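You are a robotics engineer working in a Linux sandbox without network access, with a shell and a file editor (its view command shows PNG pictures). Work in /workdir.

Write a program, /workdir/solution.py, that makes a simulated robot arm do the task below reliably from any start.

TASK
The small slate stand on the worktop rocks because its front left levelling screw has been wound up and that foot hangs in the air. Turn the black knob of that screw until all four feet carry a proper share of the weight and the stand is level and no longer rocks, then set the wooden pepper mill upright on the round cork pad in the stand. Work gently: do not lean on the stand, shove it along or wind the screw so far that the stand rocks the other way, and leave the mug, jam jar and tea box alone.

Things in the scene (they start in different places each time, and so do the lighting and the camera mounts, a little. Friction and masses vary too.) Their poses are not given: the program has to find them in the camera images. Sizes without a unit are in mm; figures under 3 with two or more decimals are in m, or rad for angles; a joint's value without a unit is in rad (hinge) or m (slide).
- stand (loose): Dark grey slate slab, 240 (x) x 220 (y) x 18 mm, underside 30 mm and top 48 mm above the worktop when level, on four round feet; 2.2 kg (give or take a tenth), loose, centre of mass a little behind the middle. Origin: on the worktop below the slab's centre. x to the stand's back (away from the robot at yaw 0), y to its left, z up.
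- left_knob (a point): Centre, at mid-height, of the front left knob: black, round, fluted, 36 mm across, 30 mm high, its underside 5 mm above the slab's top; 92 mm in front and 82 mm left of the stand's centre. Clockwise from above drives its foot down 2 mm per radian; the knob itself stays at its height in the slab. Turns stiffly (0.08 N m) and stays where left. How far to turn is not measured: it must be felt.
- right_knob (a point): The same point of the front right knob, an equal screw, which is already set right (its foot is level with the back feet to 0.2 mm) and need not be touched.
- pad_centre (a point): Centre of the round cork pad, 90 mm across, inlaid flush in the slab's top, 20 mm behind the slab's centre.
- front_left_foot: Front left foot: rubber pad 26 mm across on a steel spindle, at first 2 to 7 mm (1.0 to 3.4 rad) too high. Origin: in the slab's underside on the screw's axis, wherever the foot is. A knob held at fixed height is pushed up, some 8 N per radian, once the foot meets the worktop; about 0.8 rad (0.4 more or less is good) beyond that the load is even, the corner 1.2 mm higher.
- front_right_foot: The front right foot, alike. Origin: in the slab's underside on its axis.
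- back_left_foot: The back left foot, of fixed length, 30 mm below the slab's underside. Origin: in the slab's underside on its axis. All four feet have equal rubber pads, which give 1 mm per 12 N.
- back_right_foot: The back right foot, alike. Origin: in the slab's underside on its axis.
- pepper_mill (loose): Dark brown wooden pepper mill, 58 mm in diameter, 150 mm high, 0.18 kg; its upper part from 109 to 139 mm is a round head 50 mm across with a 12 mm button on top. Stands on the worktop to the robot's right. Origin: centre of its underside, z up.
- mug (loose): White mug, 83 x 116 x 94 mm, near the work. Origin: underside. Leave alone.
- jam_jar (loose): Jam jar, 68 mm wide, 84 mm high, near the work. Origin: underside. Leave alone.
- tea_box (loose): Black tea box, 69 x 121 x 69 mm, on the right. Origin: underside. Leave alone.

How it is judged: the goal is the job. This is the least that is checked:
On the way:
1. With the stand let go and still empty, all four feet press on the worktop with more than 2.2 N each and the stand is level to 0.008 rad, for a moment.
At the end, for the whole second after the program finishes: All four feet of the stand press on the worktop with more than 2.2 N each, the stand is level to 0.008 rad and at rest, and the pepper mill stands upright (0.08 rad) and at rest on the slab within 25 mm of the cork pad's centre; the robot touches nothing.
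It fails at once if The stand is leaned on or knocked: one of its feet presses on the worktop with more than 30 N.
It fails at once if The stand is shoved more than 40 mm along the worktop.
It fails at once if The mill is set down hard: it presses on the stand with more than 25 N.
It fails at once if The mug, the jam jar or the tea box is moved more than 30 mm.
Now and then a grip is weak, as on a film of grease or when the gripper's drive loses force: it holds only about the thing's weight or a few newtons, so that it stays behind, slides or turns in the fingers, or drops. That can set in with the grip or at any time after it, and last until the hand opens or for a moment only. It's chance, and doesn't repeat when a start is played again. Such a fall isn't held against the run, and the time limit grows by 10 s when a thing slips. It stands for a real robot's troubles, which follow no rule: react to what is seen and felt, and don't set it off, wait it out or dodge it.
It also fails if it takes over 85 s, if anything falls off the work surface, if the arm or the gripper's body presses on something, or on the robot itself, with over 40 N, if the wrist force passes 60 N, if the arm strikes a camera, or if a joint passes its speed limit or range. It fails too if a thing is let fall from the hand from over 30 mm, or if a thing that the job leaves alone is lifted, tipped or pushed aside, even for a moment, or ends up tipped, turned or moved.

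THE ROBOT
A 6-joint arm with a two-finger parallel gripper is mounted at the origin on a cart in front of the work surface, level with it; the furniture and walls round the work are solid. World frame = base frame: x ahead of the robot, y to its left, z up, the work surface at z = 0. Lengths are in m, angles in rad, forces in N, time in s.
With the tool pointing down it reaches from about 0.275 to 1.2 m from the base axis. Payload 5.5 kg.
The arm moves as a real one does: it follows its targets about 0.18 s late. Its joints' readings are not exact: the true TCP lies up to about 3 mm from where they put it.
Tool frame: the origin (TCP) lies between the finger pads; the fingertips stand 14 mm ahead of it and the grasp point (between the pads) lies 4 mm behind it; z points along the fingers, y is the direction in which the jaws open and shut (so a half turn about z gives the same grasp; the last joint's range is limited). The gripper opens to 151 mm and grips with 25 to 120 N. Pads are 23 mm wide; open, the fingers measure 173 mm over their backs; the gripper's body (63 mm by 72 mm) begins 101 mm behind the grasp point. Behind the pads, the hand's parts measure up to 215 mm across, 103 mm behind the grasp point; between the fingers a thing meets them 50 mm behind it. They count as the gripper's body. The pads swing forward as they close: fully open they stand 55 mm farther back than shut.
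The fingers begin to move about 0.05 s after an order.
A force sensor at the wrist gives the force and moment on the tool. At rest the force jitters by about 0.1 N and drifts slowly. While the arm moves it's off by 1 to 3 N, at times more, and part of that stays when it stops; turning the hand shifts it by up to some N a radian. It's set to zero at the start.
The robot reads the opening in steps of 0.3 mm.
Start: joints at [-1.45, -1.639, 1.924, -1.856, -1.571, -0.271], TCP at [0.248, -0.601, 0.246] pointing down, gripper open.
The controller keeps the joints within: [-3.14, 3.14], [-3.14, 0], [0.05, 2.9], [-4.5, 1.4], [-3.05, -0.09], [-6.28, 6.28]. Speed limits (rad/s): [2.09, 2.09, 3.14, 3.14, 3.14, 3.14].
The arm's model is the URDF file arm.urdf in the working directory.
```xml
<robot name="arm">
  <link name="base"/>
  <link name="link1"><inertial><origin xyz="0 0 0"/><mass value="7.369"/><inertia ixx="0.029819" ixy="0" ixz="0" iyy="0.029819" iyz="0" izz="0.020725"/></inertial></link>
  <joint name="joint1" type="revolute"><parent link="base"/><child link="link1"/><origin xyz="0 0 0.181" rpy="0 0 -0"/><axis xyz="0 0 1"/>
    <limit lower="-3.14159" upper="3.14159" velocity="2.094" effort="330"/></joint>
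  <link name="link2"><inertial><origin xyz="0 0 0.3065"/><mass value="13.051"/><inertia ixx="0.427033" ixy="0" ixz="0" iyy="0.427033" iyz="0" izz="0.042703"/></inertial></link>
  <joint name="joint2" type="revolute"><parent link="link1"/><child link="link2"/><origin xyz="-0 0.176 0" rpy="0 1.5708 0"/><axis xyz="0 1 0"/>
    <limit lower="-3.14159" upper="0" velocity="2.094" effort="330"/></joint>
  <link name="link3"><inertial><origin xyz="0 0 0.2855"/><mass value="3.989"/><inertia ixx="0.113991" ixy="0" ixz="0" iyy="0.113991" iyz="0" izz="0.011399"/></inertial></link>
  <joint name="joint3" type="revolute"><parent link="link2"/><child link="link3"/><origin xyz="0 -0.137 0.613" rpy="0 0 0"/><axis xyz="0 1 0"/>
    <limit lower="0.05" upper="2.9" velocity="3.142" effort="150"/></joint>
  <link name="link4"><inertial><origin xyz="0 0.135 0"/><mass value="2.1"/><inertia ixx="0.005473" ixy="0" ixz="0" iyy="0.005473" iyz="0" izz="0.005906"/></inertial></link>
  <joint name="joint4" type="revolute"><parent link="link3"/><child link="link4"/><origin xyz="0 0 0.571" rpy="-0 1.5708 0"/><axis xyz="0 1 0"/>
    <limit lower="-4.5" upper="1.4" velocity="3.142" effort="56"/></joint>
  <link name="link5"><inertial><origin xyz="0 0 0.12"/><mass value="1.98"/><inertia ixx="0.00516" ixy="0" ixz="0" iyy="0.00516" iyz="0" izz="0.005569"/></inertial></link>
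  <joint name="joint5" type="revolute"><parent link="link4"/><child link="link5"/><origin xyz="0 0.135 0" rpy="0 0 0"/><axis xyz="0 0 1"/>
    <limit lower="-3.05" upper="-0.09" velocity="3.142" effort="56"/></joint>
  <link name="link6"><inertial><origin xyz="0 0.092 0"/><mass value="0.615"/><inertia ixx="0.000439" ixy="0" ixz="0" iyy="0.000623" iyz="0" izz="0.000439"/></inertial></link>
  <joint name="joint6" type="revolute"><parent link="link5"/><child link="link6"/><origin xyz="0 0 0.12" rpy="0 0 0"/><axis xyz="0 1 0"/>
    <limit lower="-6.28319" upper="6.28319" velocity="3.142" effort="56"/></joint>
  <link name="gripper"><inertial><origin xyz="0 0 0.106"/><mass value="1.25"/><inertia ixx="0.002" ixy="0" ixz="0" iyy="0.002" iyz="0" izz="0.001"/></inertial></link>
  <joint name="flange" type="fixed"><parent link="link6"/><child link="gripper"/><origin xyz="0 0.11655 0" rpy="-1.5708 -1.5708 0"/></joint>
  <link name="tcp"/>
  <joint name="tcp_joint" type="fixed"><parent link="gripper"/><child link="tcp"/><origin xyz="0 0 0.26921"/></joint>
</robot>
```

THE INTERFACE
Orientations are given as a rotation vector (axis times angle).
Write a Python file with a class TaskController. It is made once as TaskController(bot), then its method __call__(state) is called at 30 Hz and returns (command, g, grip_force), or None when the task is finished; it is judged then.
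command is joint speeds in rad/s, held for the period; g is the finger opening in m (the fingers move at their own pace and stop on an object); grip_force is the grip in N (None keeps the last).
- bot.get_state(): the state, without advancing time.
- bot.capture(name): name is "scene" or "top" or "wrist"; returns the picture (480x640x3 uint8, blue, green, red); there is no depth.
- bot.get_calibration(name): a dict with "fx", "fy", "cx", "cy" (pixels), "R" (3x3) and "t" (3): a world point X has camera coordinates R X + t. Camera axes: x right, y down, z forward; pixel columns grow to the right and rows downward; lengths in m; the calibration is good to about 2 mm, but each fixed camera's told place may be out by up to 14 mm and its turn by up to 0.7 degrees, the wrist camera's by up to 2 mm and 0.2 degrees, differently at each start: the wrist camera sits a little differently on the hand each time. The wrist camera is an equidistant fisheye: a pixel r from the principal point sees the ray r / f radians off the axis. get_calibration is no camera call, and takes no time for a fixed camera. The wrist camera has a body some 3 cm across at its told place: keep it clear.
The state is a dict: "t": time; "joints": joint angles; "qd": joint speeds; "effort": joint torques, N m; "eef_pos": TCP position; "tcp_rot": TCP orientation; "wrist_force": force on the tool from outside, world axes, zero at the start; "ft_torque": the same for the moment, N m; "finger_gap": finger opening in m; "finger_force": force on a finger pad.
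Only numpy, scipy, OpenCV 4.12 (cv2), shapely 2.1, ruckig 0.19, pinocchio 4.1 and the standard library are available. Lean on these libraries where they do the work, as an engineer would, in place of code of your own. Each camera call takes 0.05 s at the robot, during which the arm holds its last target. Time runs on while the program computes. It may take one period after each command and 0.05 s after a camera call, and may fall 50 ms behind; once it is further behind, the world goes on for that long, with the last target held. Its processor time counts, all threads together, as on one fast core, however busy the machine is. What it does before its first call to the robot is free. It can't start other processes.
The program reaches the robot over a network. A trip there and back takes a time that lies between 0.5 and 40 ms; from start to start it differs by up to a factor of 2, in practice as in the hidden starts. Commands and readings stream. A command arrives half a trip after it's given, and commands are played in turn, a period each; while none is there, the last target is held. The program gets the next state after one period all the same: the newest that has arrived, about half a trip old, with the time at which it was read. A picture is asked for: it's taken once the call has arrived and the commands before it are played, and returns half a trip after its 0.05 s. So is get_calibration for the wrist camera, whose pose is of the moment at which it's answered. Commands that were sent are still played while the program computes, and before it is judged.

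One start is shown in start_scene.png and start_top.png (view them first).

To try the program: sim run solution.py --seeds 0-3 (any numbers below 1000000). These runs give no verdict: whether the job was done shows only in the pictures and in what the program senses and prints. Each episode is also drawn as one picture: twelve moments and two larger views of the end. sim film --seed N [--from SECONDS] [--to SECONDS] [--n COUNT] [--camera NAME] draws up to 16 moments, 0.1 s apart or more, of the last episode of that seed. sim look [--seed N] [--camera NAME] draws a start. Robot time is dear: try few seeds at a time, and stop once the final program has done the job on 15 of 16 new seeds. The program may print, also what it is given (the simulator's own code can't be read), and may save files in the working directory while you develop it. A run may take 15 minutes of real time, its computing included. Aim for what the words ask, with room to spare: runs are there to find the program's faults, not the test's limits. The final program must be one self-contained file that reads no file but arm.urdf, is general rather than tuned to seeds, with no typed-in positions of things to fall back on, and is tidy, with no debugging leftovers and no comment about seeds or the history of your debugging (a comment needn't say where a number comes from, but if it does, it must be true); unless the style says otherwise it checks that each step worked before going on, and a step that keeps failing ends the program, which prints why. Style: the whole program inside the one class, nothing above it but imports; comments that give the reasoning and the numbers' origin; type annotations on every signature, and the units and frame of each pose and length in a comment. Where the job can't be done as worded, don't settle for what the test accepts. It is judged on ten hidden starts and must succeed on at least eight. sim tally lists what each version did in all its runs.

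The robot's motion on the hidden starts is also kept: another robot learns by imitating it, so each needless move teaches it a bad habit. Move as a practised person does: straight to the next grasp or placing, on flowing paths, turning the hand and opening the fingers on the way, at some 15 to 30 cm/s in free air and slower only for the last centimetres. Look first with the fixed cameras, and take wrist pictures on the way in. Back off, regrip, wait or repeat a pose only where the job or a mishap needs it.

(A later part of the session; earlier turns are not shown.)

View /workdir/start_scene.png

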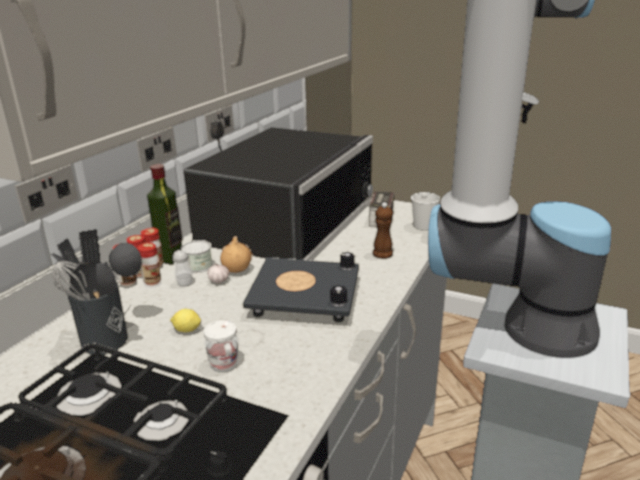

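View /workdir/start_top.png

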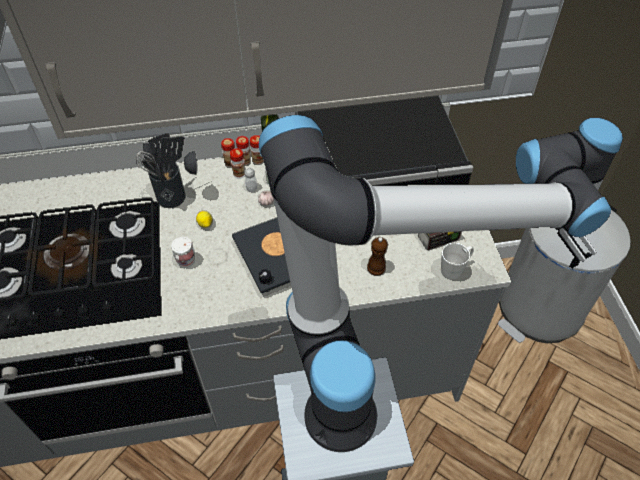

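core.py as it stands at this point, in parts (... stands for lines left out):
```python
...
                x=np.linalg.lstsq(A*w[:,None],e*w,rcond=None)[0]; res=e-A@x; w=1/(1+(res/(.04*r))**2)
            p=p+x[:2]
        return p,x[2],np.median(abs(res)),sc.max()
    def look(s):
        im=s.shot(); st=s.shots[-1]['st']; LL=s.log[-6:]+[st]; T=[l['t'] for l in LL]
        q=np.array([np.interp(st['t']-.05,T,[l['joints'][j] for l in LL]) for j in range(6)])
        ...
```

```bash
cd /workdir; cat > solution.py <<'E'
from collections import deque
from collections.abc import Callable, Generator
from typing import Any

import cv2
import numpy as np
import pinocchio as pin
import ruckig
import shapely
from scipy.optimize import least_squares


class TaskController:
    """Levels the slate stand by feel, then stands the pepper mill on its cork pad.

    The hand grips the knob and yields to it, so that it rides on the stand's corner. While the
    foot hangs, turning leaves the corner where it is; once the foot is down, the corner rises.
    The angle turned since then and the height risen both tell when the load is even.

    Units are m, rad, N and s; the frame is the world's unless a comment says otherwise. A place
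    seen from above is a complex number x + iy. A hand pose is (x, y, z, yaw, lean) of the TCP:
    yaw is the heading of the hand's camera side, and lean tips the hand towards that side, about
    the direction of the jaws (0: fingers straight down). The steps of the job are generators
    that yield once per control period.
    """

    DT = 1 / 30  # s, control period
    UP = np.array([0.0, 0.0, 1.0])

    # The stand, from the task's description. Heights in m above the worktop; places in m from
    # the pad's centre, along the stand's axes.
    SLAB_TOP = 0.048
    SLAB_CORNERS = (0.10 + 0.11j, -0.14 + 0.11j, -0.14 - 0.11j, 0.10 - 0.11j)
    PAD_RADIUS = 0.045
    KNOB_OFFSETS = (-0.112 + 0.082j, -0.112 - 0.082j)  # left, right
    KNOB_TOP = 0.083
    KNOB_WIDTH = 0.036
    EVEN_TURN = 0.8  # rad from the foot's first touch to an even load
    RISE_PER_RAD = 0.0012 / EVEN_TURN  # m/rad; the corner rises 1.2 mm in that turn
    # Vertical stiffness at the corner, N/m. Each pad gives 12 N/mm; the three other feet take a
    # push at the corner in series (4 N/mm), and the fourth adds its own 12 N/mm when it is down.
    FOOT_UP, FOOT_DOWN = 4000.0, 16000.0

    # The mill. Heights in m above its underside. The profile (height, radius) was read off
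    # wrist pictures, as was the radius of the bright cap on each knob and of the mill's button.
    MILL_PROFILE = ((0.0, 0.029), (0.012, 0.029), (0.018, 0.026), (0.035, 0.026), (0.074, 0.018),
                    (0.103, 0.024), (0.122, 0.025), (0.133, 0.02), (0.14, 0.01))
    BUTTON_HEIGHT = 0.145
    CAP_RADIUS = 0.0065
    MILL_WEIGHT = 1.8  # N

    # The hand.
    KNOB_GRIP_Z = 0.071  # m, TCP height that keeps the fingertips (14 mm ahead) 9 mm off the slab
    MILL_GRIP_Z = 0.116  # m, TCP above the mill's underside, with the pads round its head
    MILL_OPENING = 0.085  # m, 17 mm of room on either side of the head
    WRIST_LEVER = 0.386  # m, TCP to joint 6 in arm.urdf, which is also moment / force as felt
    SIDE_YAW = -0.7  # rad; reaching in flat from the front left, joints 4 and 5 stay in range
    # Balls (x, y, z, radius; m, tool frame; mirrored in y) standing for the hand, open 70 mm.
    HAND_BALLS = ((0, 0.04, 0, 0.01), (0, 0.045, -0.03, 0.014), (0, 0.052, -0.06, 0.02),
                  (0, 0.04, -0.1, 0.03), (0, 0, -0.15, 0.048), (0, 0, -0.22, 0.048),
                  (0, 0, -0.3, 0.05), (0, 0, -0.39, 0.06))
    # Keep-out boxes ((x0, y0, x1, y1), z0, z1; m), measured in the pictures: the microwave, and
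    # the wall cupboards with their handles.
    FURNITURE = (((0.598, -0.55, 0.95, -0.02), 0.0, 0.24), ((0.66, -0.6, 1.0, 0.65), 0.45, 1.2))

    class Failure(Exception):
        """A step could not be done; the message says why."""

    class Mishap(Failure):
        """Something was missed, bumped or lost. With the mill, it is worth another try."""

    class View:
        """A picture, with the camera's pose in the world; hand_yaw is None for a fixed camera."""

        def __init__(self, image: np.ndarray, lens: dict[str, Any], pose: pin.SE3,
                     hand_yaw: float | None) -> None:
            self.image, self.lens, self.pose, self.hand_yaw = image, lens, pose, hand_yaw
            # A ratio and a logarithm, so that contrasts hardly change with lighting or shadow.
            # The added constants calm the noise in black areas.
            _, green, red = cv2.split(cv2.GaussianBlur(image.astype(np.float32), (0, 0), 0.8))
            self.redness = (red - green) / (red + green + 30)
            self.light = np.log(green + 10)

        def pixels(self, xy: np.ndarray, z: np.ndarray | float) -> np.ndarray:
            """(column, row) of the world points at places xy and heights z (m)."""
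            world = np.stack(np.broadcast_arrays(xy.real, xy.imag, z), -1)
            x, y, depth = np.moveaxis((world - self.pose.translation) @ self.pose.rotation, -1, 0)
            off_axis = np.hypot(x, y) + 1e-9
            scale = 1 / depth if self.hand_yaw is None else np.arctan2(off_axis, depth) / off_axis
            return np.stack([self.lens["cx"] + self.lens["fx"] * scale * x,
                             self.lens["cy"] + self.lens["fy"] * scale * y], -1)

        def sample(self, channel: np.ndarray, xy: np.ndarray, z: np.ndarray | float) -> np.ndarray:
            """The channel's values at a table of world points (m)."""
            return cv2.remap(channel, self.pixels(xy, z).astype(np.float32), None,
                             cv2.INTER_LINEAR, borderMode=cv2.BORDER_REPLICATE)

        def on_plane(self, pixels: np.ndarray, z: float) -> np.ndarray:
            """Places (m, world) where the rays of wrist-camera pixels reach height z (m)."""
            lens, eye = self.lens, self.pose.translation
            angles = (pixels - [lens["cx"], lens["cy"]]) / [lens["fx"], lens["fy"]]
            off_axis = np.linalg.norm(angles, axis=1, keepdims=True)
            rays = np.hstack([angles * np.sinc(off_axis / np.pi), np.cos(off_axis)])
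            rays = rays @ self.pose.rotation.T
            points = eye + rays * (z - eye[2]) / rays[:, 2:]
            return points[:, 0] + 1j * points[:, 1]

    def __init__(self, bot: Any) -> None:
        self.bot = bot
        self.model = pin.buildModelFromUrdf("arm.urdf")
        self.data = self.model.createData()
        self.tcp = self.model.getFrameId("tcp")
        self.lenses = {name: bot.get_calibration(name) for name in ("scene", "top", "wrist")}
        self.state = bot.get_state()
        self.recent = deque([self.state], maxlen=5)

        self.joints = np.array(self.state["joints"])  # rad, the targets sent so far
        hand = self.forward(self.joints)
        self.start_yaw = self.yaw_of(self.joints)
        self.goal = np.array([*hand.translation, self.start_yaw, 0.0])  # pose after all strokes
        self.strokes = []  # under way: (start time, profile from 0 to 1, change of pose)
        self.clock = 0.0  # s of commands sent
        self.opening = self.state["finger_gap"]  # m
        self.grip_force = 25.0  # N; the gripper's least, ample for the knob's 0.08 N m

        self.camera_mount = hand.inverse() * self.told_pose("wrist")  # in the tool frame
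        self.camera_error = 0j  # m, seen minus true place, in axes that turn with the hand's yaw
        self.force_zero = 0.0  # N, vertical
        self.moment_zero = self.moment_offset = 0j  # N m, horizontal; see tare()

        self.pad = self.stand_yaw = None  # m and rad, world, once seen
        self.pointer = None  # unit heading (world) of the knob's white line before the grip
        self.grip_yaw = None  # rad, the hand's yaw at that grip
        self.rest_height = None  # m, TCP height on the unloaded corner with the foot in the air
        self.foot_down = False
        self.script = self.job()

    def __call__(self, state: dict[str, Any]) -> tuple[np.ndarray, float, float] | None:
        self.state = state
        self.recent.append(state)
        try:
            next(self.script)
            return self.joint_speeds(), self.opening, self.grip_force
        except StopIteration:
            return None
        except self.Failure as failure:
            print(f"Giving up: {failure}")
            return None

    def job(self) -> Generator[None, None, None]:
        mill = self.survey()
        yield from self.reach_knob()
        yield from self.level_stand()
        yield from self.move_mill(mill)

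    def survey(self) -> complex:
        """Places the stand, and returns the mill's place (m, world), both to a few cm."""
        for name in ("scene", "top"):  # the side view first: the arm hides part of the top one
            view = self.View(self.bot.capture(name), self.lenses[name], self.told_pose(name), None)
            stand, mill = self.spot_stand(view), self.spot_mill(view)
            if stand is not None and mill is not None:
                self.pad, self.stand_yaw = stand
                return mill
        raise self.Failure("neither fixed camera shows both the stand and the pepper mill")

    # ---- Levelling the stand

    def reach_knob(self) -> Generator[None, None, None]:
        """Brings the open fingers round the left knob, with the last joint's axis on the screw's."""
        self.opening = 0.06
        # Sloping down to 0.16 m, the line is still well above the mill where it passes it.
        arrival = self.move(xy=self.knob(0), z=0.16, yaw=-0.8)
        yield from self.until(arrival - 0.7)
        yield from self.look_for("the stand", self.fix_stand)
        arrival = max(arrival, self.move(xy=self.knob(0)))
        yield from self.until(arrival - 0.35)
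        # The fingertips stay above the knob until its own cap has been seen between them.
        self.move(z=self.KNOB_TOP + 0.032, speed=0.1)
        yield from self.until(arrival + 0.1)
        first, early = yield from self.look_for(
            "the left knob", lambda view: self.find_cap(view, self.knob(0), 0.012))
        self.move(xy=first, z=self.KNOB_GRIP_Z, speed=0.06)
        yield from self.reach(self.move(yaw=0.1))
        second, late = yield from self.look_for(
            "the left knob", lambda view: self.find_cap(view, first, 0.008))
        # Turning 3 mm off the screw's axis would drag the stand. The camera's error turns with
        # the hand and the knob does not, so the wrist's wind-up on the way down tells them apart.
        error = (second - first) / (np.exp(1j * late.hand_yaw) - np.exp(1j * early.hand_yaw))
        if abs(error) < 0.006:  # more than the stated tolerances allow would be a bad picture
            self.camera_error = error
        self.pointer = self.find_pointer(late, second)
        self.move(xy=self.corrected(second, late))

    def level_stand(self) -> Generator[None, None, None]:
        """Winds the foot down to an even load, taking a new grip if the knob slips."""
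        for _ in range(4):
            ready = yield from self.grip_knob()
            if ready and self.foot_down:
                ready = yield from self.unwind()
            if ready and (yield from self.wind()):
                return
            print("Mishap: the knob did not follow the hand")
            self.opening = 0.055
            yield from self.wait(0.3)
            # Turn back only so far that the last joint has room for what may be left to wind.
            yaw = max(self.goal[3], -4.0 if self.foot_down else -1.0)
            yield from self.until(self.move(z=self.KNOB_GRIP_Z, yaw=yaw))
            cap, view = yield from self.look_for(
                "the left knob", lambda view: self.find_cap(view, self.under_hand(), 0.01))
            self.pointer = self.find_pointer(view, cap)
            self.move(xy=self.corrected(cap, view))
        raise self.Failure("the knob kept slipping, or its foot was never felt to meet the worktop")

    def grip_knob(self) -> Generator[None, None, bool]:
        """Closes on the knob without loading the stand; says whether the grip is good."""
        # The arm comes to rest, for the sensor's zero, while the fingers close in.
        yield from self.close_to(self.KNOB_WIDTH + 0.007, 0.65)
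        self.tare()
        self.grip_yaw = self.goal[3]
        stiffness = self.FOOT_DOWN if self.foot_down else self.FOOT_UP
        while self.opening > self.KNOB_WIDTH - 0.005:
            self.opening -= 0.025 * self.DT
            self.comply(stiffness)
            yield
        self.opening = 0.0
        return (yield from self.settle(stiffness))

    def settle(self, stiffness: float) -> Generator[None, None, bool]:
        """Yields until the corner (stiffness in N/m) is unloaded: closing pads push it down."""
        heights = deque(maxlen=5)
        for _ in range(round(3.0 / self.DT)):
            heights.append(self.comply(stiffness))
            yield
            if len(heights) == heights.maxlen and np.abs(self.load(self.mean_state())).max() < 0.5:
                self.rest_height = np.mean(heights)
                return self.holds_knob()
        return False

    def wind(self) -> Generator[None, None, bool]:
        """Turns clockwise to the even load; says whether all signs agree that it was reached."""
        start = self.goal[3]
        angles, rises = [], []  # rad turned, and m risen by the corner
        checked, speed, calm = 0.0, 0.0, 0
        while calm < 4:
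            yaw = self.yaw_of(self.state["joints"])
            angles.append(start - yaw)
            rises.append(self.comply(self.FOOT_DOWN) - self.rest_height)
            # The touch is the knee of the curve: its lowest point against half the later slope.
            touch = angles[np.argmin(np.array(rises) - np.array(angles) * self.RISE_PER_RAD / 2)]
            by_angle = angles[-1] - touch
            by_rise = np.mean(rises[-3:]) / self.RISE_PER_RAD
            self.foot_down |= bool(by_angle > 0.12)
            # The jaws' clamping can lift the soft corner some 0.3 mm, which makes either
            # measure read short, so the larger one counts.
            left = self.EVEN_TURN - max(by_angle, by_rise)
            calm = calm + 1 if left < 0.0 else 0
            # Allow for the turn already ordered but not yet made; the 0.06 avoids a long crawl.
            wanted = np.clip(3.0 * (left + 0.06 - (yaw - self.goal[3])), 0.0, 0.8)  # rad/s
            speed = min(wanted, speed + 3.0 * self.DT)
            self.goal[3] -= speed * self.DT
            if not self.holds_knob() or angles[-1] > 4.6:  # the job takes 3.4 + 0.8 rad at most
                return False
            if angles[-1] > checked + 1.0 and by_angle < 0.2:  # no rise: is the knob turning?
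                checked = angles[-1]
                if self.knob_slipped():
                    return False
            yield
        return left > -0.25 and abs(by_angle - by_rise) < 0.35 and not self.knob_slipped()

    def unwind(self) -> Generator[None, None, bool]:
        """After a slip has spoilt the count, turns back until the corner stops sinking."""
        heights = deque(maxlen=15)  # m; 0.3 rad of turning, worth 0.45 mm while the foot bears
        for step in range(110):
            heights.append(self.comply(self.FOOT_DOWN))
            self.goal[3] += min(0.1 * step, 0.6) * self.DT
            yield
            if step > 22 and heights[0] - heights[-1] < 0.00015:  # allowing for run-up and lag
                self.foot_down = False
                return (yield from self.settle(self.FOOT_UP))
        return False

    def holds_knob(self) -> bool:
        return (abs(self.state["finger_gap"] - self.KNOB_WIDTH) < 0.006
                and self.state["finger_force"] > 10)

    def knob_slipped(self) -> bool:
        """Whether the knob's white line is seen to have fallen behind the hand."""
        view = self.look()
        cap = self.find_cap(view, self.under_hand(), 0.008)
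        if cap is None:
            return False
        expected = self.pointer * np.exp(1j * (view.hand_yaw - self.grip_yaw))
        return abs(np.angle(self.find_pointer(view, cap) / expected)) > 0.12

    # ---- Moving the mill

    def move_mill(self, mill: complex) -> Generator[None, None, None]:
        """Leaves the knob and gets the mill, roughly at `mill` (m, world), onto the pad."""
        self.opening = self.MILL_OPENING
        yield from self.wait(0.1)
        self.move(z=0.19)  # fingertips some 30 mm above the mill's top
        yield from self.wait(0.35)
        base, axis = np.array([mill.real, mill.imag, 0.0]), self.UP  # its underside and axis
        for _ in range(4):
            try:
                if self.is_upright(axis):
                    yield from self.carry_upright(complex(*base[:2]), base[2])
                else:
                    yield from self.carry_fallen(base, axis)
                near = self.pad
            except self.Mishap as mishap:
                print(f"Mishap: {mishap}")
                self.opening = self.MILL_OPENING  # at once: shut fingers could land on the mill
                yield from self.halt()
                near = complex(*self.goal[:2])
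                clear = self.move(z=max(self.goal[2], self.floor_at(near) + 0.19), speed=0.15)
                yield from self.until(max(clear, self.clock + 0.4))
            base, axis = yield from self.find_mill(near)
            if self.is_upright(axis) and self.on_pad(base):
                return
        raise self.Failure("the pepper mill could not be stood on the pad in four tries")

    def carry_upright(self, mill: complex, floor: float) -> Generator[None, None, None]:
        """Takes the mill standing near `mill`, at height `floor` (m, world), to the pad."""
        # Camera towards the robot and jaws along the worktop: both keep off the furniture.
        arrival = self.move(xy=mill, yaw=np.clip(self.goal[3], -np.pi - 0.35, -np.pi + 0.35))
        yield from self.until(arrival - 0.7)
        rough, view = yield from self.look_for(
            "the mill", lambda view: self.find_button(view, mill, floor, 0.07))
        arrival = max(arrival, self.move(xy=self.corrected(rough, view)))
        yield from self.until(arrival - 0.4)
        down = self.move(z=floor + self.MILL_GRIP_Z, speed=0.11)
        yield from self.until(arrival - 0.1)
        button, view = yield from self.look_for(
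            "the mill", lambda view: self.find_button(view, rough, floor, 0.012))
        yield from self.reach(max(down, self.move(xy=self.corrected(button, view))))
        yield from self.grip_mill()
        gripped = self.button_sight(self.look())

        # The way to the pad can lead over the right knob.
        self.move(z=self.KNOB_TOP + 0.03 + self.MILL_GRIP_Z, speed=0.2)
        yield from self.hold(self.clock + 0.45)
        yield from self.hold(self.move(xy=self.pad, speed=0.25) - 0.45)
        # A mill that has slid in the fingers lands early, so the slow part must start higher.
        # Its button then looks nearer to the camera's plumb line, by similar triangles.
        carried = self.button_sight(self.look())
        sag = 0.025  # m; if it cannot be seen, about as far as the head can slide in the pads
        if gripped is not None and carried is not None:
            sag = np.clip(gripped[1] * (gripped[0] / carried[0] - 1), 0.0, 0.035)
        above = self.SLAB_TOP + self.MILL_GRIP_Z + 0.003 + 1.2 * sag
        yield from self.hold(self.move(z=above, speed=0.1) - 0.1)
        yield from self.set_down(0.01 + sag)
        yield from self.until(self.move(z=self.goal[2] + 0.07, speed=0.15))

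    def carry_fallen(self, base: np.ndarray, axis: np.ndarray) -> Generator[None, None, None]:
        """Takes a fallen mill (underside in m, unit axis; world) and tips it up onto the pad."""
        pose, along, slant = self.plan_grip(base, axis)
        above = pose[:3] - 0.07 * self.rotation(pose)[:, 2]
        self.opening = 0.07
        # Turn the hand upright, back from the microwave, with the camera below the cupboards.
        yield from self.until(self.move(xy=min(above[0], 0.48) + 1j * above[1], z=0.2) - 0.3)
        yield from self.until(self.move(yaw=pose[3]) - 0.4)
        yield from self.until(self.move(xy=complex(*above[:2]), lean=pose[4]) - 0.3)
        yield from self.until(self.move(z=above[2], speed=0.2) - 0.3)
        yield from self.reach(self.move(xy=complex(*pose[:2]), z=pose[2], speed=0.05))
        yield from self.grip_mill()

        lifted = self.move(xy=complex(*above[:2]), z=0.2, speed=0.2)
        yield from self.hold(self.clock + 0.3)
        self.grip_force = 50.0  # against swivelling; any sooner, the pads would press it down
        yield from self.hold(lifted - 0.3)
        heading = np.exp(1j * self.SIDE_YAW)
        yield from self.hold(self.move(xy=self.pad - 0.08 * heading, lean=0.0, speed=0.2) - 0.5)
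        yield from self.hold(self.move(yaw=self.SIDE_YAW) - 0.3)
        high = self.KNOB_TOP + 0.05 + along
        yield from self.hold(self.move(xy=self.pad, z=high, lean=-slant, turn_speed=0.8) - 0.2)
        # Leaning shifts the sensor's zero: take it anew, at rest, with the mill hanging.
        yield from self.hold(self.move(z=self.SLAB_TOP + along + 0.012, speed=0.08) + 0.4)
        self.force_zero = self.mean_state()["wrist_force"][2] + self.MILL_WEIGHT
        yield from self.set_down(0.03)
        yield from self.until(
            self.move(xy=self.pad - 0.07 * heading, z=self.goal[2] + 0.03, speed=0.12))

    def plan_grip(self, base: np.ndarray, axis: np.ndarray) -> tuple[np.ndarray, float, float]:
        """A grip across a fallen mill (underside in m, unit axis; world) that has room.

        Returns the hand pose, the grip's distance from the underside (m), and the angle between
        hand and mill (rad), which is how far the hand will lean when the mill stands again.
        """
        knobs = shapely.multipoints([(knob.real, knob.imag) for knob in map(self.knob, (0, 1))])
        blocks = [(shapely.box(*area), low, high) for area, low, high in self.FURNITURE]
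        blocks += [(self.slab(), 0.0, self.SLAB_TOP),
                   (knobs.buffer(self.KNOB_WIDTH / 2), 0.0, self.KNOB_TOP)]
        balls = np.array([*self.HAND_BALLS, *((x, -y, z, r) for x, y, z, r in self.HAND_BALLS),
                          (*self.camera_mount.translation, 0.025)])
        # The camera goes on the head's side, so that it ends up on top. The yaw is wrapped
        # about -1.9 rad, midway between the yaws for searching and for setting down.
        yaw = np.angle(complex(*axis[:2]) * np.exp(1.9j)) - 1.9
        # The middle is tried first, because there the weight does not twist the grip.
        for along, slant in ((0.07, 1.3), (0.07, 1.4), (0.095, 1.3), (0.12, 1.3), (0.12, 1.4)):
            pose = np.array([*(base + along * axis), yaw, np.arccos(axis[2]) - slant])
            centres = pose[:3] + balls[:, :3] @ self.rotation(pose).T
            places, heights = shapely.points(centres[:, :2]), centres[:, 2]
            distances = [np.hypot(area.distance(places), heights - np.clip(heights, low, high))
                         for area, low, high in blocks]
            if np.all(distances > balls[:, 3]):
                return pose, along, slant
        raise self.Failure("the fallen pepper mill lies where the fingers have no room")

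    def grip_mill(self) -> Generator[None, None, None]:
        """Closes on the mill, lightly: the pads press it downwards as they squeeze."""
        self.grip_force = 28.0
        yield from self.close_to(0.06, 0.3)
        self.tare()
        yield from self.close_to(0.04, 0.35)
        self.opening = 0.0
        yield from self.wait(0.1)
        if not (0.03 < self.state["finger_gap"] < 0.06 and self.state["finger_force"] > 10):
            raise self.Mishap("the fingers have no firm hold on the mill")

    def set_down(self, depth: float) -> Generator[None, None, None]:
        """Lowers the mill, by `depth` (m) at most, until the pad bears it, and lets go."""
        lowest = self.goal[2] - depth
        while self.load(self.state)[2] < 1.0:
            if self.goal[2] < lowest:
                raise self.Failure("the mill was never felt to meet the pad")
            self.goal[2] -= 0.005 * self.DT  # at 5 mm/s the arm's lag adds only a few N
            self.check_hold()
            yield
        self.goal, self.strokes = self.reference(), []
        for _ in range(3):  # take back what the lagging arm has still to travel
            self.goal[2] = self.state["eef_pos"][2] + self.load(self.state)[2] / 20000
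            yield
        self.opening = self.MILL_OPENING
        yield from self.wait(0.2)

    def find_mill(self, near: complex) -> Generator[None, None, tuple[np.ndarray, np.ndarray]]:
        """The underside (m) and unit axis, in the world, of the mill let go at `near` (m)."""
        base = self.find_standing(self.look(), near)
        can_regrip = abs(self.goal[4]) < 0.01 and abs(self.goal[3] + np.pi) < 0.5
        if base is not None and (self.on_pad(base) or can_regrip):
            return base, self.UP
        # From here the camera sees the worktop from its edge to the microwave. The hand is set
        # upright before it turns, or the wrist would swing into the cupboards.
        yield from self.until(self.move(xy=0.54 + 1j * self.goal[1], z=0.28, lean=0.0,
                                        speed=0.2, turn_speed=0.8) - 0.2)
        yield from self.until(self.move(yaw=-np.pi))
        for _ in range(3):
            outline, view = yield from self.look_for(
                "the dropped mill", lambda view: self.mill_outline(view, near))
            near = view.on_plane(outline, 0.05).mean()
            sights = []
            for side in (-0.05, 0.05):  # two views, for its height and tilt
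                viewpoint = np.clip(near.real + 0.06, 0.42, 0.59) + 1j * (near.imag + side)
                yield from self.until(self.move(xy=viewpoint))
                sights.append((yield from self.look_for(
                    "the dropped mill", lambda view: self.mill_outline(view, near))))
            found = self.fit_any_pose(sights)
            if found is not None:
                return found
        raise self.Failure("the dropped pepper mill cannot be made out, or does not come to rest")

    @staticmethod
    def is_upright(axis: np.ndarray) -> bool:
        """Whether the mill's unit axis (world) is within the 0.45 rad from which it rights itself."""
        return axis[2] > 0.9

    def on_pad(self, base: np.ndarray) -> bool:
        """Whether an underside centred at `base` (m, world) lies wholly on the cork."""
        return abs(complex(*base[:2]) - self.pad) < self.PAD_RADIUS - self.MILL_PROFILE[0][1]

    # ---- The stand's geometry

    def knob(self, side: int) -> complex:
        """Place (m, world) of the left (0) or right (1) knob."""
        return self.pad + self.KNOB_OFFSETS[side] * np.exp(1j * self.stand_yaw)

    def slab(self) -> shapely.Polygon:
        """The slab seen from above (m, world)."""
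        corners = self.pad + np.array(self.SLAB_CORNERS) * np.exp(1j * self.stand_yaw)
        return shapely.Polygon(np.column_stack([corners.real, corners.imag]))

    def floor_at(self, xy: complex) -> float:
        """Height (m) of what a thing at `xy` (m, world) would stand on."""
        return self.SLAB_TOP if shapely.contains_xy(self.slab(), xy.real, xy.imag) else 0.0

    # ---- Touch

    def mean_state(self) -> dict[str, Any]:
        return {key: np.mean([state[key] for state in self.recent], axis=0)
                for key in ("joints", "wrist_force", "ft_torque")}

    def turned(self, state: dict[str, Any]) -> complex:
        """How far a unit arrow fixed to the upright hand has moved since the start."""
        return np.exp(1j * self.yaw_of(state["joints"])) - np.exp(1j * self.start_yaw)

    def tare(self) -> None:
        """Zeroes the wrist sensor, with the hand free and at rest.

        The sensor has an offset that turns with the hand, but it was zeroed in world axes at the
        start. So the horizontal reading is that offset times turned(), and one reading well away
        from the start's yaw gives it for every yaw. The vertical force is not affected.
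        """
        state = self.mean_state()
        moment, turned = complex(*state["ft_torque"][:2]), self.turned(state)
        if abs(turned) > 0.8:
            self.moment_offset = moment / turned
        self.moment_zero = moment - self.moment_offset * turned
        self.force_zero = state["wrist_force"][2]

    def load(self, state: dict[str, Any]) -> np.ndarray:
        """Force on the fingers (N, world); sideways from the moment, which is far less noisy."""
        zero = self.moment_zero + self.moment_offset * self.turned(state)
        sideways = 1j * (complex(*state["ft_torque"][:2]) - zero) / self.WRIST_LEVER
        return np.array([sideways.real, sideways.imag, state["wrist_force"][2] - self.force_zero])

    def comply(self, stiffness: float) -> float:
        """Eases the TCP towards where the knob would be if let go; returns that height (m).

        Aiming from the measured position, not from the last target, keeps this steady despite
        the arm's lag. `stiffness` (N/m) is the vertical one; sideways it is of the order of 16 N/mm.
        """
        free = self.state["eef_pos"] + self.load(self.state) / [16000.0, 16000.0, stiffness]
        self.goal[:3] += 0.3 * (free - self.goal[:3])
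        return free[2]

    def reach(self, moment: float) -> Generator[None, None, None]:
        """Like until(), for going down with open fingers."""
        free = self.mean_state()["wrist_force"][2]
        while self.clock < moment:
            if self.state["wrist_force"][2] - free > 6.0:  # N; twice the sensor's error in motion
                raise self.Mishap("a finger met something on the way down")
            yield

    def hold(self, moment: float) -> Generator[None, None, None]:
        """Like until(), for carrying the mill."""
        while self.clock < moment:
            self.check_hold()
            yield

    def check_hold(self) -> None:
        """Only empty fingers count as a loss: opening a grip that is merely weak would drop it."""
        touching = max(self.recent[-1]["finger_force"], self.recent[-2]["finger_force"]) > 0.1
        if not touching or self.state["finger_gap"] < 0.004:
            raise self.Mishap("the mill slipped out of the fingers")

    # ---- Sight

    @staticmethod
    def ring(radius: float, count: int) -> np.ndarray:
        """Places evenly spread on a circle (m) about the origin."""
        return radius * np.exp(2j * np.pi * np.arange(count) / count)

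    @staticmethod
    def grid(low: complex, high: complex, step: float) -> np.ndarray:
        """A column of places filling the rectangle between two corners (m, world)."""
        xs, ys = np.arange(low.real, high.real, step), np.arange(low.imag, high.imag, step)
        return np.add.outer(xs, 1j * ys).reshape(-1, 1)

    def told_pose(self, name: str) -> pin.SE3:
        """A camera's pose in the world (m) at the start, by its calibration."""
        return pin.SE3(np.array(self.lenses[name]["R"]), np.array(self.lenses[name]["t"])).inverse()

    def look(self) -> View:
        """A wrist picture. The arm may be moving: it shows the start of the call's 0.05 s."""
        image = self.bot.capture("wrist")
        states = [*self.recent, self.bot.get_state()]
        times = [state["t"] for state in states]
        joints = np.array([np.interp(times[-1] - 0.05, times, angles)
                           for angles in np.transpose([state["joints"] for state in states])])
        pose = self.forward(joints) * self.camera_mount
        return self.View(image, self.lenses["wrist"], pose, self.yaw_of(joints))

    def look_for(self, name: str,
                 finder: Callable[[View], Any]) -> Generator[None, None, tuple[Any, View]]:
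        """What `finder` finds, and the picture; strokes under way go on between tries."""
        for _ in range(4):
            view = self.look()
            found = finder(view)
            if found is not None:
                return found, view
            yield from self.wait(0.3)
        raise self.Mishap(f"the wrist camera cannot find {name}")

    def corrected(self, xy: complex, view: View) -> complex:
        """A place (m, world) seen in a wrist picture, less the camera's error."""
        return xy - self.camera_error * np.exp(1j * view.hand_yaw)

    def spot_stand(self, view: View) -> tuple[complex, float] | None:
        """The pad's centre (m, world) and the stand's yaw (rad) in a fixed camera's picture."""
        # The cork is redder and lighter than the slate all round it, which no onion or lid is.
        spots = self.grid(0.3 - 0.3j, 0.85 + 0.55j, 0.008)  # the worktop before the robot
        inside, outside = spots + self.ring(0.032, 8), spots + self.ring(0.062, 8)
        redder, lighter = (view.sample(channel, inside, self.SLAB_TOP).min(1)
                           - view.sample(channel, outside, self.SLAB_TOP).max(1)
                           for channel in (view.redness, view.light))
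        score = np.minimum(redder / 0.1, lighter / 0.4)  # the pad scores about 0.6 to 1
        if score.max() < 0.25:
            return None
        pad = spots[score > 0.7 * score.max()].mean()
        # The yaw is the one that puts both knobs on something darker than the slate.
        slate = np.median(view.sample(view.light, pad + self.ring(0.065, 12)[None], self.SLAB_TOP))
        yaws = np.arange(-0.8, 0.8, 0.02)
        knobs = pad + np.outer(np.exp(1j * yaws), self.KNOB_OFFSETS)
        darker = slate - view.sample(view.light, knobs, self.SLAB_TOP + 0.012).max(1)
        return (pad, yaws[darker > 0.6 * darker.max()].mean()) if darker.max() > 0.08 else None

    def spot_mill(self, view: View) -> complex | None:
        """The mill's place (m, world) in a fixed camera's picture: a lone brown column."""
        spots = self.grid(0.28 - 0.65j, 0.7 + 0.05j, 0.006)  # the worktop to the robot's right
        sight = spots - complex(*view.pose.translation[:2])
        aside = 0.042j * sight / np.abs(sight)
        heights = np.linspace(0.0, 0.125, 8)
        column = np.minimum(view.sample(view.redness, spots, heights), 0.15).mean(1)
        flanks = np.maximum(view.sample(view.redness, spots + aside, heights).mean(1),
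                            view.sample(view.redness, spots - aside, heights).mean(1))
        ends = view.sample(view.redness, spots, np.array([-0.04, 0.165])).mean(1)
        score = column - flanks - ends / 4  # the mill scores about 0.08 to 0.14
        return spots[score > 0.9 * score.max()].mean() if score.max() > 0.04 else None

    def find_disc(self, view: View, channel: np.ndarray, near: complex, z: float, radius: float,
                  reach: float, contrast: float) -> complex | None:
        """Centre of a level disc within `reach` of `near`, at height z (all m, world).

        The disc must stand out by `contrast` in the channel, and have a round edge.
        """
        spots = self.grid(near - reach * (1 + 1j), near + reach * (1 + 1j), radius / 3)
        inside = view.sample(channel, spots + self.ring(0.55 * radius, 6), z).min(1)
        # The highest sample outside is left out: it may lie on a knob's white line.
        outside = np.sort(view.sample(channel, spots + self.ring(1.6 * radius, 8), z), 1)[:, -2]
        score = inside - outside
        if score.max() < contrast:
            return None
        centre = spots[score.argmax(), 0]
        spokes, radii = self.ring(1.0, 32), np.linspace(0.5, 1.5, 31) * radius
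        circle = np.column_stack([spokes.real, spokes.imag, np.ones(len(spokes))])
        for _ in range(2):  # fit a circle to the steepest drop along each spoke
            profile = view.sample(channel, centre + np.outer(spokes, radii), z)
            drop = np.maximum(profile[:, :-2] - profile[:, 2:], 0) ** 3 + 1e-12
            edge = drop @ radii[1:-1] / drop.sum(1) / radius
            fit = least_squares(lambda values: circle @ values - edge, [0.0, 0.0, 1.0],
                                jac=lambda _: circle.copy(), loss="cauchy", f_scale=0.04,
                                max_nfev=10)
            centre += radius * complex(*fit.x[:2])
        return centre if np.median(np.abs(fit.fun)) < 0.08 else None

    def find_cap(self, view: View, near: complex, reach: float) -> complex | None:
        """A knob's bright cap within `reach` of `near` (m, world)."""
        return self.find_disc(view, view.light, near, self.KNOB_TOP, self.CAP_RADIUS, reach, 0.4)

    def find_button(self, view: View, near: complex, floor: float, reach: float) -> complex | None:
        """The grey button on the brown head of a mill standing at height `floor` (m, world)."""
        return self.find_disc(view, -view.redness, near, floor + self.BUTTON_HEIGHT,
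                              self.CAP_RADIUS, reach, 0.045)

    def find_pointer(self, view: View, cap: complex) -> complex:
        """Unit heading (world) of the white line on the knob whose cap is at `cap` (m, world)."""
        spokes = self.ring(1.0, 180)
        lines = cap + np.outer(spokes, np.linspace(0.009, 0.014, 5))
        light = view.sample(view.light, lines, self.KNOB_TOP).min(1)
        heading = np.maximum(light - (light.max() + np.median(light)) / 2, 0) @ spokes
        return heading / abs(heading)

    def fix_stand(self, view: View) -> complex | None:
        """Refines the stand's pose from the pad and one cap (a finger may hide the other)."""
        pad = self.find_disc(view, view.redness, self.pad, self.SLAB_TOP, self.PAD_RADIUS,
                             0.07, 0.035)
        if pad is None:
            return None
        for offset in self.KNOB_OFFSETS:
            cap = self.find_cap(view, pad + offset * np.exp(1j * self.stand_yaw), 0.03)
            if cap is not None and abs(abs(cap - pad) - abs(offset)) < 0.005:
                self.pad, self.stand_yaw = pad, np.angle((cap - pad) / offset)
                return pad
        return None

    def button_sight(self, view: View) -> tuple[float, float] | None:
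        """Level distance and height (m) from the held mill's button, if not slid, to the camera."""
        tcp, eye = (view.pose * self.camera_mount.inverse()).translation, view.pose.translation
        floor = tcp[2] - self.MILL_GRIP_Z
        button = self.find_button(view, complex(*tcp[:2]), floor, 0.022)
        if button is None:
            return None
        return abs(button - complex(*eye[:2])), eye[2] - floor - self.BUTTON_HEIGHT

    def mill_outline(self, view: View, near: complex) -> np.ndarray | None:
        """Outline (pixels) of the mill-sized dark brown patch nearest to `near` (m, world)."""
        # Hue survives haze and shadow; the wood is redder in hue, and darker, than cork or floor.
        blue, green, red = cv2.split(cv2.GaussianBlur(view.image.astype(np.float32), (0, 0), 1.5))
        hue = (red - green) / np.maximum(red - blue, 1)
        brown = hue + 0.12 * (np.percentile(view.light, 90) - view.light)
        mask = ((view.redness > 0.06) & (brown > 0.7) & (brown < 1.1)).astype(np.uint8)
        for operation, size in ((cv2.MORPH_OPEN, (7, 7)), (cv2.MORPH_CLOSE, (9, 9))):
            mask = cv2.morphologyEx(mask, operation,
                                    cv2.getStructuringElement(cv2.MORPH_ELLIPSE, size))
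        contours, _ = cv2.findContours(mask, cv2.RETR_EXTERNAL, cv2.CHAIN_APPROX_NONE)
        outlines = [contour[::4, 0].astype(float) for contour in contours
                    if cv2.contourArea(contour) > 1000]
        return min(outlines, default=None,
                   key=lambda outline: abs(view.on_plane(outline, 0.05).mean() - near))

    def misfit(self, base: np.ndarray, axis: np.ndarray,
               sights: list[tuple[np.ndarray, View]]) -> np.ndarray:
        """Pixels from the outlines to the silhouette of a mill (underside in m, axis; world)."""
        heights, radii = np.transpose(self.MILL_PROFILE)
        rings = np.outer(radii, self.ring(1.0, 20))
        upright = np.stack(np.broadcast_arrays(rings.real, rings.imag, heights[:, None]), -1)
        points = base + upright @ pin.Quaternion.FromTwoVectors(self.UP, axis).matrix().T
        misses = []
        for outline, view in sights:
            pixels = view.pixels(points[..., 0] + 1j * points[..., 1], points[..., 2])
            slices = shapely.convex_hull(shapely.linestrings(np.hstack([pixels[:-1], pixels[1:]])))
            shape, seen = shapely.union_all(slices), shapely.points(outline)
            misses.extend(shape.boundary.distance(seen) * np.where(shape.contains(seen), -1, 1))
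        # Blur moves the colour's edge a pixel or two all round; that must not pass for distance.
        return np.array(misses) - np.clip(np.mean(misses), -2.5, 1.0)

    def find_standing(self, view: View, near: complex) -> np.ndarray | None:
        """The mill's underside (m, world), if it is seen standing close to `near` (m, world)."""
        outline = self.mill_outline(view, near)
        if outline is None:
            return None
        floor = self.floor_at(near)
        fit = least_squares(
            lambda xy: self.misfit(np.array([*xy, floor]), self.UP, [(outline, view)]),
            [near.real, near.imag], loss="soft_l1", x_scale=0.01, max_nfev=15)
        # A standing mill fits to a pixel or two, a fallen one misses by more than ten.
        good = np.percentile(np.abs(fit.fun), 75) < 4.0 and self.floor_at(complex(*fit.x)) == floor
        return np.array([*fit.x, floor]) if good else None

    def fit_any_pose(self, sights: list[tuple[np.ndarray, View]]
                     ) -> tuple[np.ndarray, np.ndarray] | None:
        """The mill's underside (m) and unit axis, in the world, from two outlines."""
        # First guess: the height at which the two outlines coincide, and their long direction.
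        (first, early), (second, late) = sights
        level = min(np.arange(0.02, 0.14, 0.005), key=lambda z: abs(
            early.on_plane(first, z).mean() - late.on_plane(second, z).mean()))
        flat = late.on_plane(second, level)
        middle = flat.mean()
        heading = np.angle(np.mean((flat - middle) ** 2)) / 2
        lying = np.array([np.cos(heading), np.sin(heading), 0.0])

        def pose(values: np.ndarray) -> tuple[np.ndarray, np.ndarray]:
            """Underside and axis from the mill's middle and the way to its top (m, world)."""
            axis = values[3:] / np.linalg.norm(values[3:])
            return values[:3] - 0.07 * axis, axis

        fits = [least_squares(lambda values: self.misfit(*pose(values), sights),
                              [middle.real, middle.imag, level, *(0.07 * axis)],
                              loss="soft_l1", x_scale=0.01, max_nfev=25)
                for axis in (lying, -lying, self.UP)]
        best = min(fits, key=lambda fit: fit.cost)
        if np.percentile(np.abs(best.fun), 75) > 2.0:  # partly hidden, or still rolling
            return None
        base, axis = pose(best.x)
        xy = self.corrected(complex(*base[:2]), late)
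        # Neither the rim of the underside nor the head can be sunk into the worktop.
        lowest = max(0.027 * np.hypot(*axis[:2]), 0.025 - 0.122 * axis[2])
        height = self.floor_at(xy) if self.is_upright(axis) else max(base[2], lowest)
        return np.array([xy.real, xy.imag, height]), axis

    # ---- Motion

    @staticmethod
    def yaw_of(joints: np.ndarray) -> float:
        """The upright hand's yaw (rad, not wrapped): joints 1 and 6 then turn opposite ways."""
        return joints[0] - joints[5]

    @staticmethod
    def rotation(pose: np.ndarray) -> np.ndarray:
        """The tool's axes in the world, for a hand pose."""
        return pin.rpy.rpyToMatrix(np.pi, pose[4], pose[3])

    def under_hand(self) -> complex:
        """The TCP's measured place (m, world)."""
        return complex(*self.state["eef_pos"][:2])

    def forward(self, joints: np.ndarray) -> pin.SE3:
        """The TCP's pose in the world (m) for joint angles (rad)."""
        pin.framesForwardKinematics(self.model, self.data, joints)
        return self.data.oMf[self.tcp].copy()

    def inverse(self, pose: np.ndarray, joints: np.ndarray) -> np.ndarray:
        """Joint angles (rad) for a hand pose, by Newton steps from the nearby `joints`."""
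        for _ in range(3):
            hand = self.forward(joints)
            error = np.concatenate([pose[:3] - hand.translation,
                                    pin.log3(self.rotation(pose) @ hand.rotation.T)])
            jacobian = pin.computeFrameJacobian(self.model, self.data, joints, self.tcp,
                                                pin.LOCAL_WORLD_ALIGNED)
            joints = joints + np.linalg.solve(jacobian, error)
        return joints

    def joint_speeds(self) -> np.ndarray:
        """The speeds (rad/s) that take the joint targets one period further along the strokes."""
        self.clock += self.DT
        wanted = self.inverse(self.reference(), self.joints)
        if np.any((wanted < self.model.lowerPositionLimit) | (wanted > self.model.upperPositionLimit)):
            raise self.Failure("the next pose is outside the joints' range")
        speeds = (wanted - self.joints) / self.DT
        speeds /= max(1.0, np.max(np.abs(speeds) / (0.8 * self.model.velocityLimit)))
        self.joints = self.joints + speeds * self.DT
        return speeds

    def move(self, xy: complex | None = None, z: float | None = None, yaw: float | None = None,
             lean: float | None = None, speed: float = 0.28, turn_speed: float = 1.5) -> float:
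        """Starts a straight stroke to a new goal (m, rad; world); returns its end on the clock.

        Strokes add up, so one begun before another has ended rounds the corner between them,
        and a correction needs no stop. Speeds are in m/s and rad/s.
        """
        wanted = [*((None, None) if xy is None else (xy.real, xy.imag)), z, yaw, lean]
        step = np.array([0.0 if new is None else new - old for new, old in zip(wanted, self.goal)])
        length, angle = (max(np.linalg.norm(part), 1e-6) for part in (step[:3], step[3:]))
        request, profile = ruckig.InputParameter(1), ruckig.Trajectory(1)
        request.target_position = [1.0]
        request.max_velocity = [min(speed / length, turn_speed / angle)]
        request.max_acceleration = [min(0.7 / length, 4.0 / angle)]
        request.max_jerk = [min(4.0 / length, 25.0 / angle)]
        ruckig.Ruckig(1).calculate(request, profile)
        self.strokes.append((self.clock, profile, step))
        self.goal += step
        return self.clock + profile.duration

    def reference(self) -> np.ndarray:
        """The hand pose due now: the goal, less what is left of each stroke."""
        self.strokes = [(start, profile, step) for start, profile, step in self.strokes
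                        if self.clock < start + profile.duration]
        return self.goal - sum(step * (1 - profile.at_time(self.clock - start)[0][0])
                               for start, profile, step in self.strokes)

    def halt(self) -> Generator[None, None, None]:
        """Brakes along the path by slowing the clock, then drops the rest of the strokes."""
        for lost in (0.2, 0.4, 0.6, 0.8):
            self.clock -= lost * self.DT
            yield
        self.goal, self.strokes = self.reference(), []

    def close_to(self, opening: float, seconds: float) -> Generator[None, None, None]:
        """Narrows the fingers steadily to `opening` (m)."""
        for step in np.linspace(self.opening, opening, round(seconds / self.DT)):
            self.opening = step
            yield

    def until(self, moment: float) -> Generator[None, None, None]:
        """Lets the strokes run until `moment` (s on the clock)."""
        while self.clock < moment:
            yield

    def wait(self, seconds: float) -> Generator[None, None, None]:
        yield from self.until(self.clock + seconds)
E
python - <<'E'
h=open('harness.txt').read()
h=h.replace("    def look(s):","""    def wind(s):
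        g=Base.wind(s)
        while True:
            try: next(g)
            except StopIteration as e:
                print('wind',e.value,'t',round(s.state['t'],1),np.round(getattr(s,'result',0),2)); return e.value
            L=g.gi_frame.f_locals; s.result=(L['touch'],L['by_angle'],L['by_rise']); yield
    def find_standing(s,*x):
        r=Base.find_standing(s,*x); print('standing',round(s.state['t'],1),None if r is None else (np.round(r,3).tolist(),'off pad mm',round(abs(complex(*r[:2])-s.pad)*1e3,1))); return r
    def fit_any_pose(s,x):
        r=Base.fit_any_pose(s,x); print('fit',round(s.state['t'],1),r and np.round(r,3).tolist()); return r
    def plan_grip(s,*x):
        r=Base.plan_grip(s,*x); print('plan',np.round(r[0],3),r[1:]); return r
    def look_for(s,n,f):
        def ff(v):
            r=f(v)
            if r is None: print('MISS',n,round(s.state['t'],1))
            return r
        return (yield from Base.look_for(s,n,ff))
    def look(s):""").replace("rest=getattr(s,'rest_height',0)","rest=s.rest_height or 0").replace("'wind',np.round(getattr(s,'result',0),2),","").replace("np.round(getattr(s,'pad',0),3)","np.round(s.pad or 0,3)").replace("np.round(getattr(s,'stand_yaw',0),2)","np.round(s.stand_yaw or 0,2)")
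open('harness.txt','w').write(h)
d=open('drop.txt').read()
d=d[:d.index("    def fit_any_pose")]+d[d.index("    def __call__"):]
open('drop.txt','w').write(d)
E
cat > slip.txt <<'E'
class TaskController(Logged):
    PREFIX='g'; t0=None; over=False
    def move_mill(s,m):
        # independent check: wind on to the second knee, then report
        s.opening=.055; yield from s.wait(.3)
    def __call__(s,st):
        k=int(abs(s.lenses['scene']['t'][0])*1e6)
        mode=MODES.get(k,0); res=getattr(s,'result',(0,0,0))
        if s.t0 is None and 'wind' in s.where() and (res[0]>.4 if mode==0 else res[1]>.35): s.t0=st['t']
        on=s.t0 is not None and not s.over and (mode!=2 or st['t']<s.t0+.35)
        if s.t0 is not None and not s.over and (on or st['t']<s.t0+.6): st=dict(st,finger_force=25.,finger_gap=.0345)
        r=Logged.__call__(s,st)
        if r and s.t0 is not None and r[1]>.05: s.over=True
        if r and on and not s.over: return r[0],.0375,r[2]
        return r
MODES={458031:0,497864:1,480600:2}
E
cat solution.py harness.txt slip.txt > dev.py; sim run dev.py --seeds 31,33,34 | grep -v drawn; python pk.py data/g*.pkl
```

View /workdir/pics/a.png

```text
seed 31: ran (18.45 s)
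  peaks (forces smoothed over 0.04 s; joint_speed as a share of its limit): {'wrist_N': 9.57, 'joint_speed': 0.45}
  printed:
    wind False t 9.9 [1.74 0.31 0.83]
    Mishap: the knob did not follow the hand
    wind True t 16.8 [0.44 0.82 0.76]
    id 480600 pad (0.589+0.134j) yaw 0.12 camerr (2.78-2.1j)
seed 33: ran (14.88 s)
  peaks (forces smoothed over 0.04 s; joint_speed as a share of its limit): {'wrist_N': 3.75, 'joint_speed': 0.45}
  printed:
    wind False t 8.2 [1.   0.   0.04]
    Mishap: the knob did not follow the hand
    wind True t 13.2 [0.62 0.82 0.77]
    id 458031 pad (0.564+0.13j) yaw -0.14 camerr (3.5-0.16j)
seed 34: ran (18.38 s)
  peaks (forces smoothed over 0.04 s; joint_speed as a share of its limit): {'wrist_N': 4.51, 'joint_speed': 0.45}
  printed:
    wind False t 11.0 [3.06 0.03 0.38]
    Mishap: the knob did not follow the hand
    wind True t 16.7 [0.28 0.82 0.71]
    id 497864 pad (0.54+0.169j) yaw 0.09 camerr (0.31+0.57j)
3 run
```

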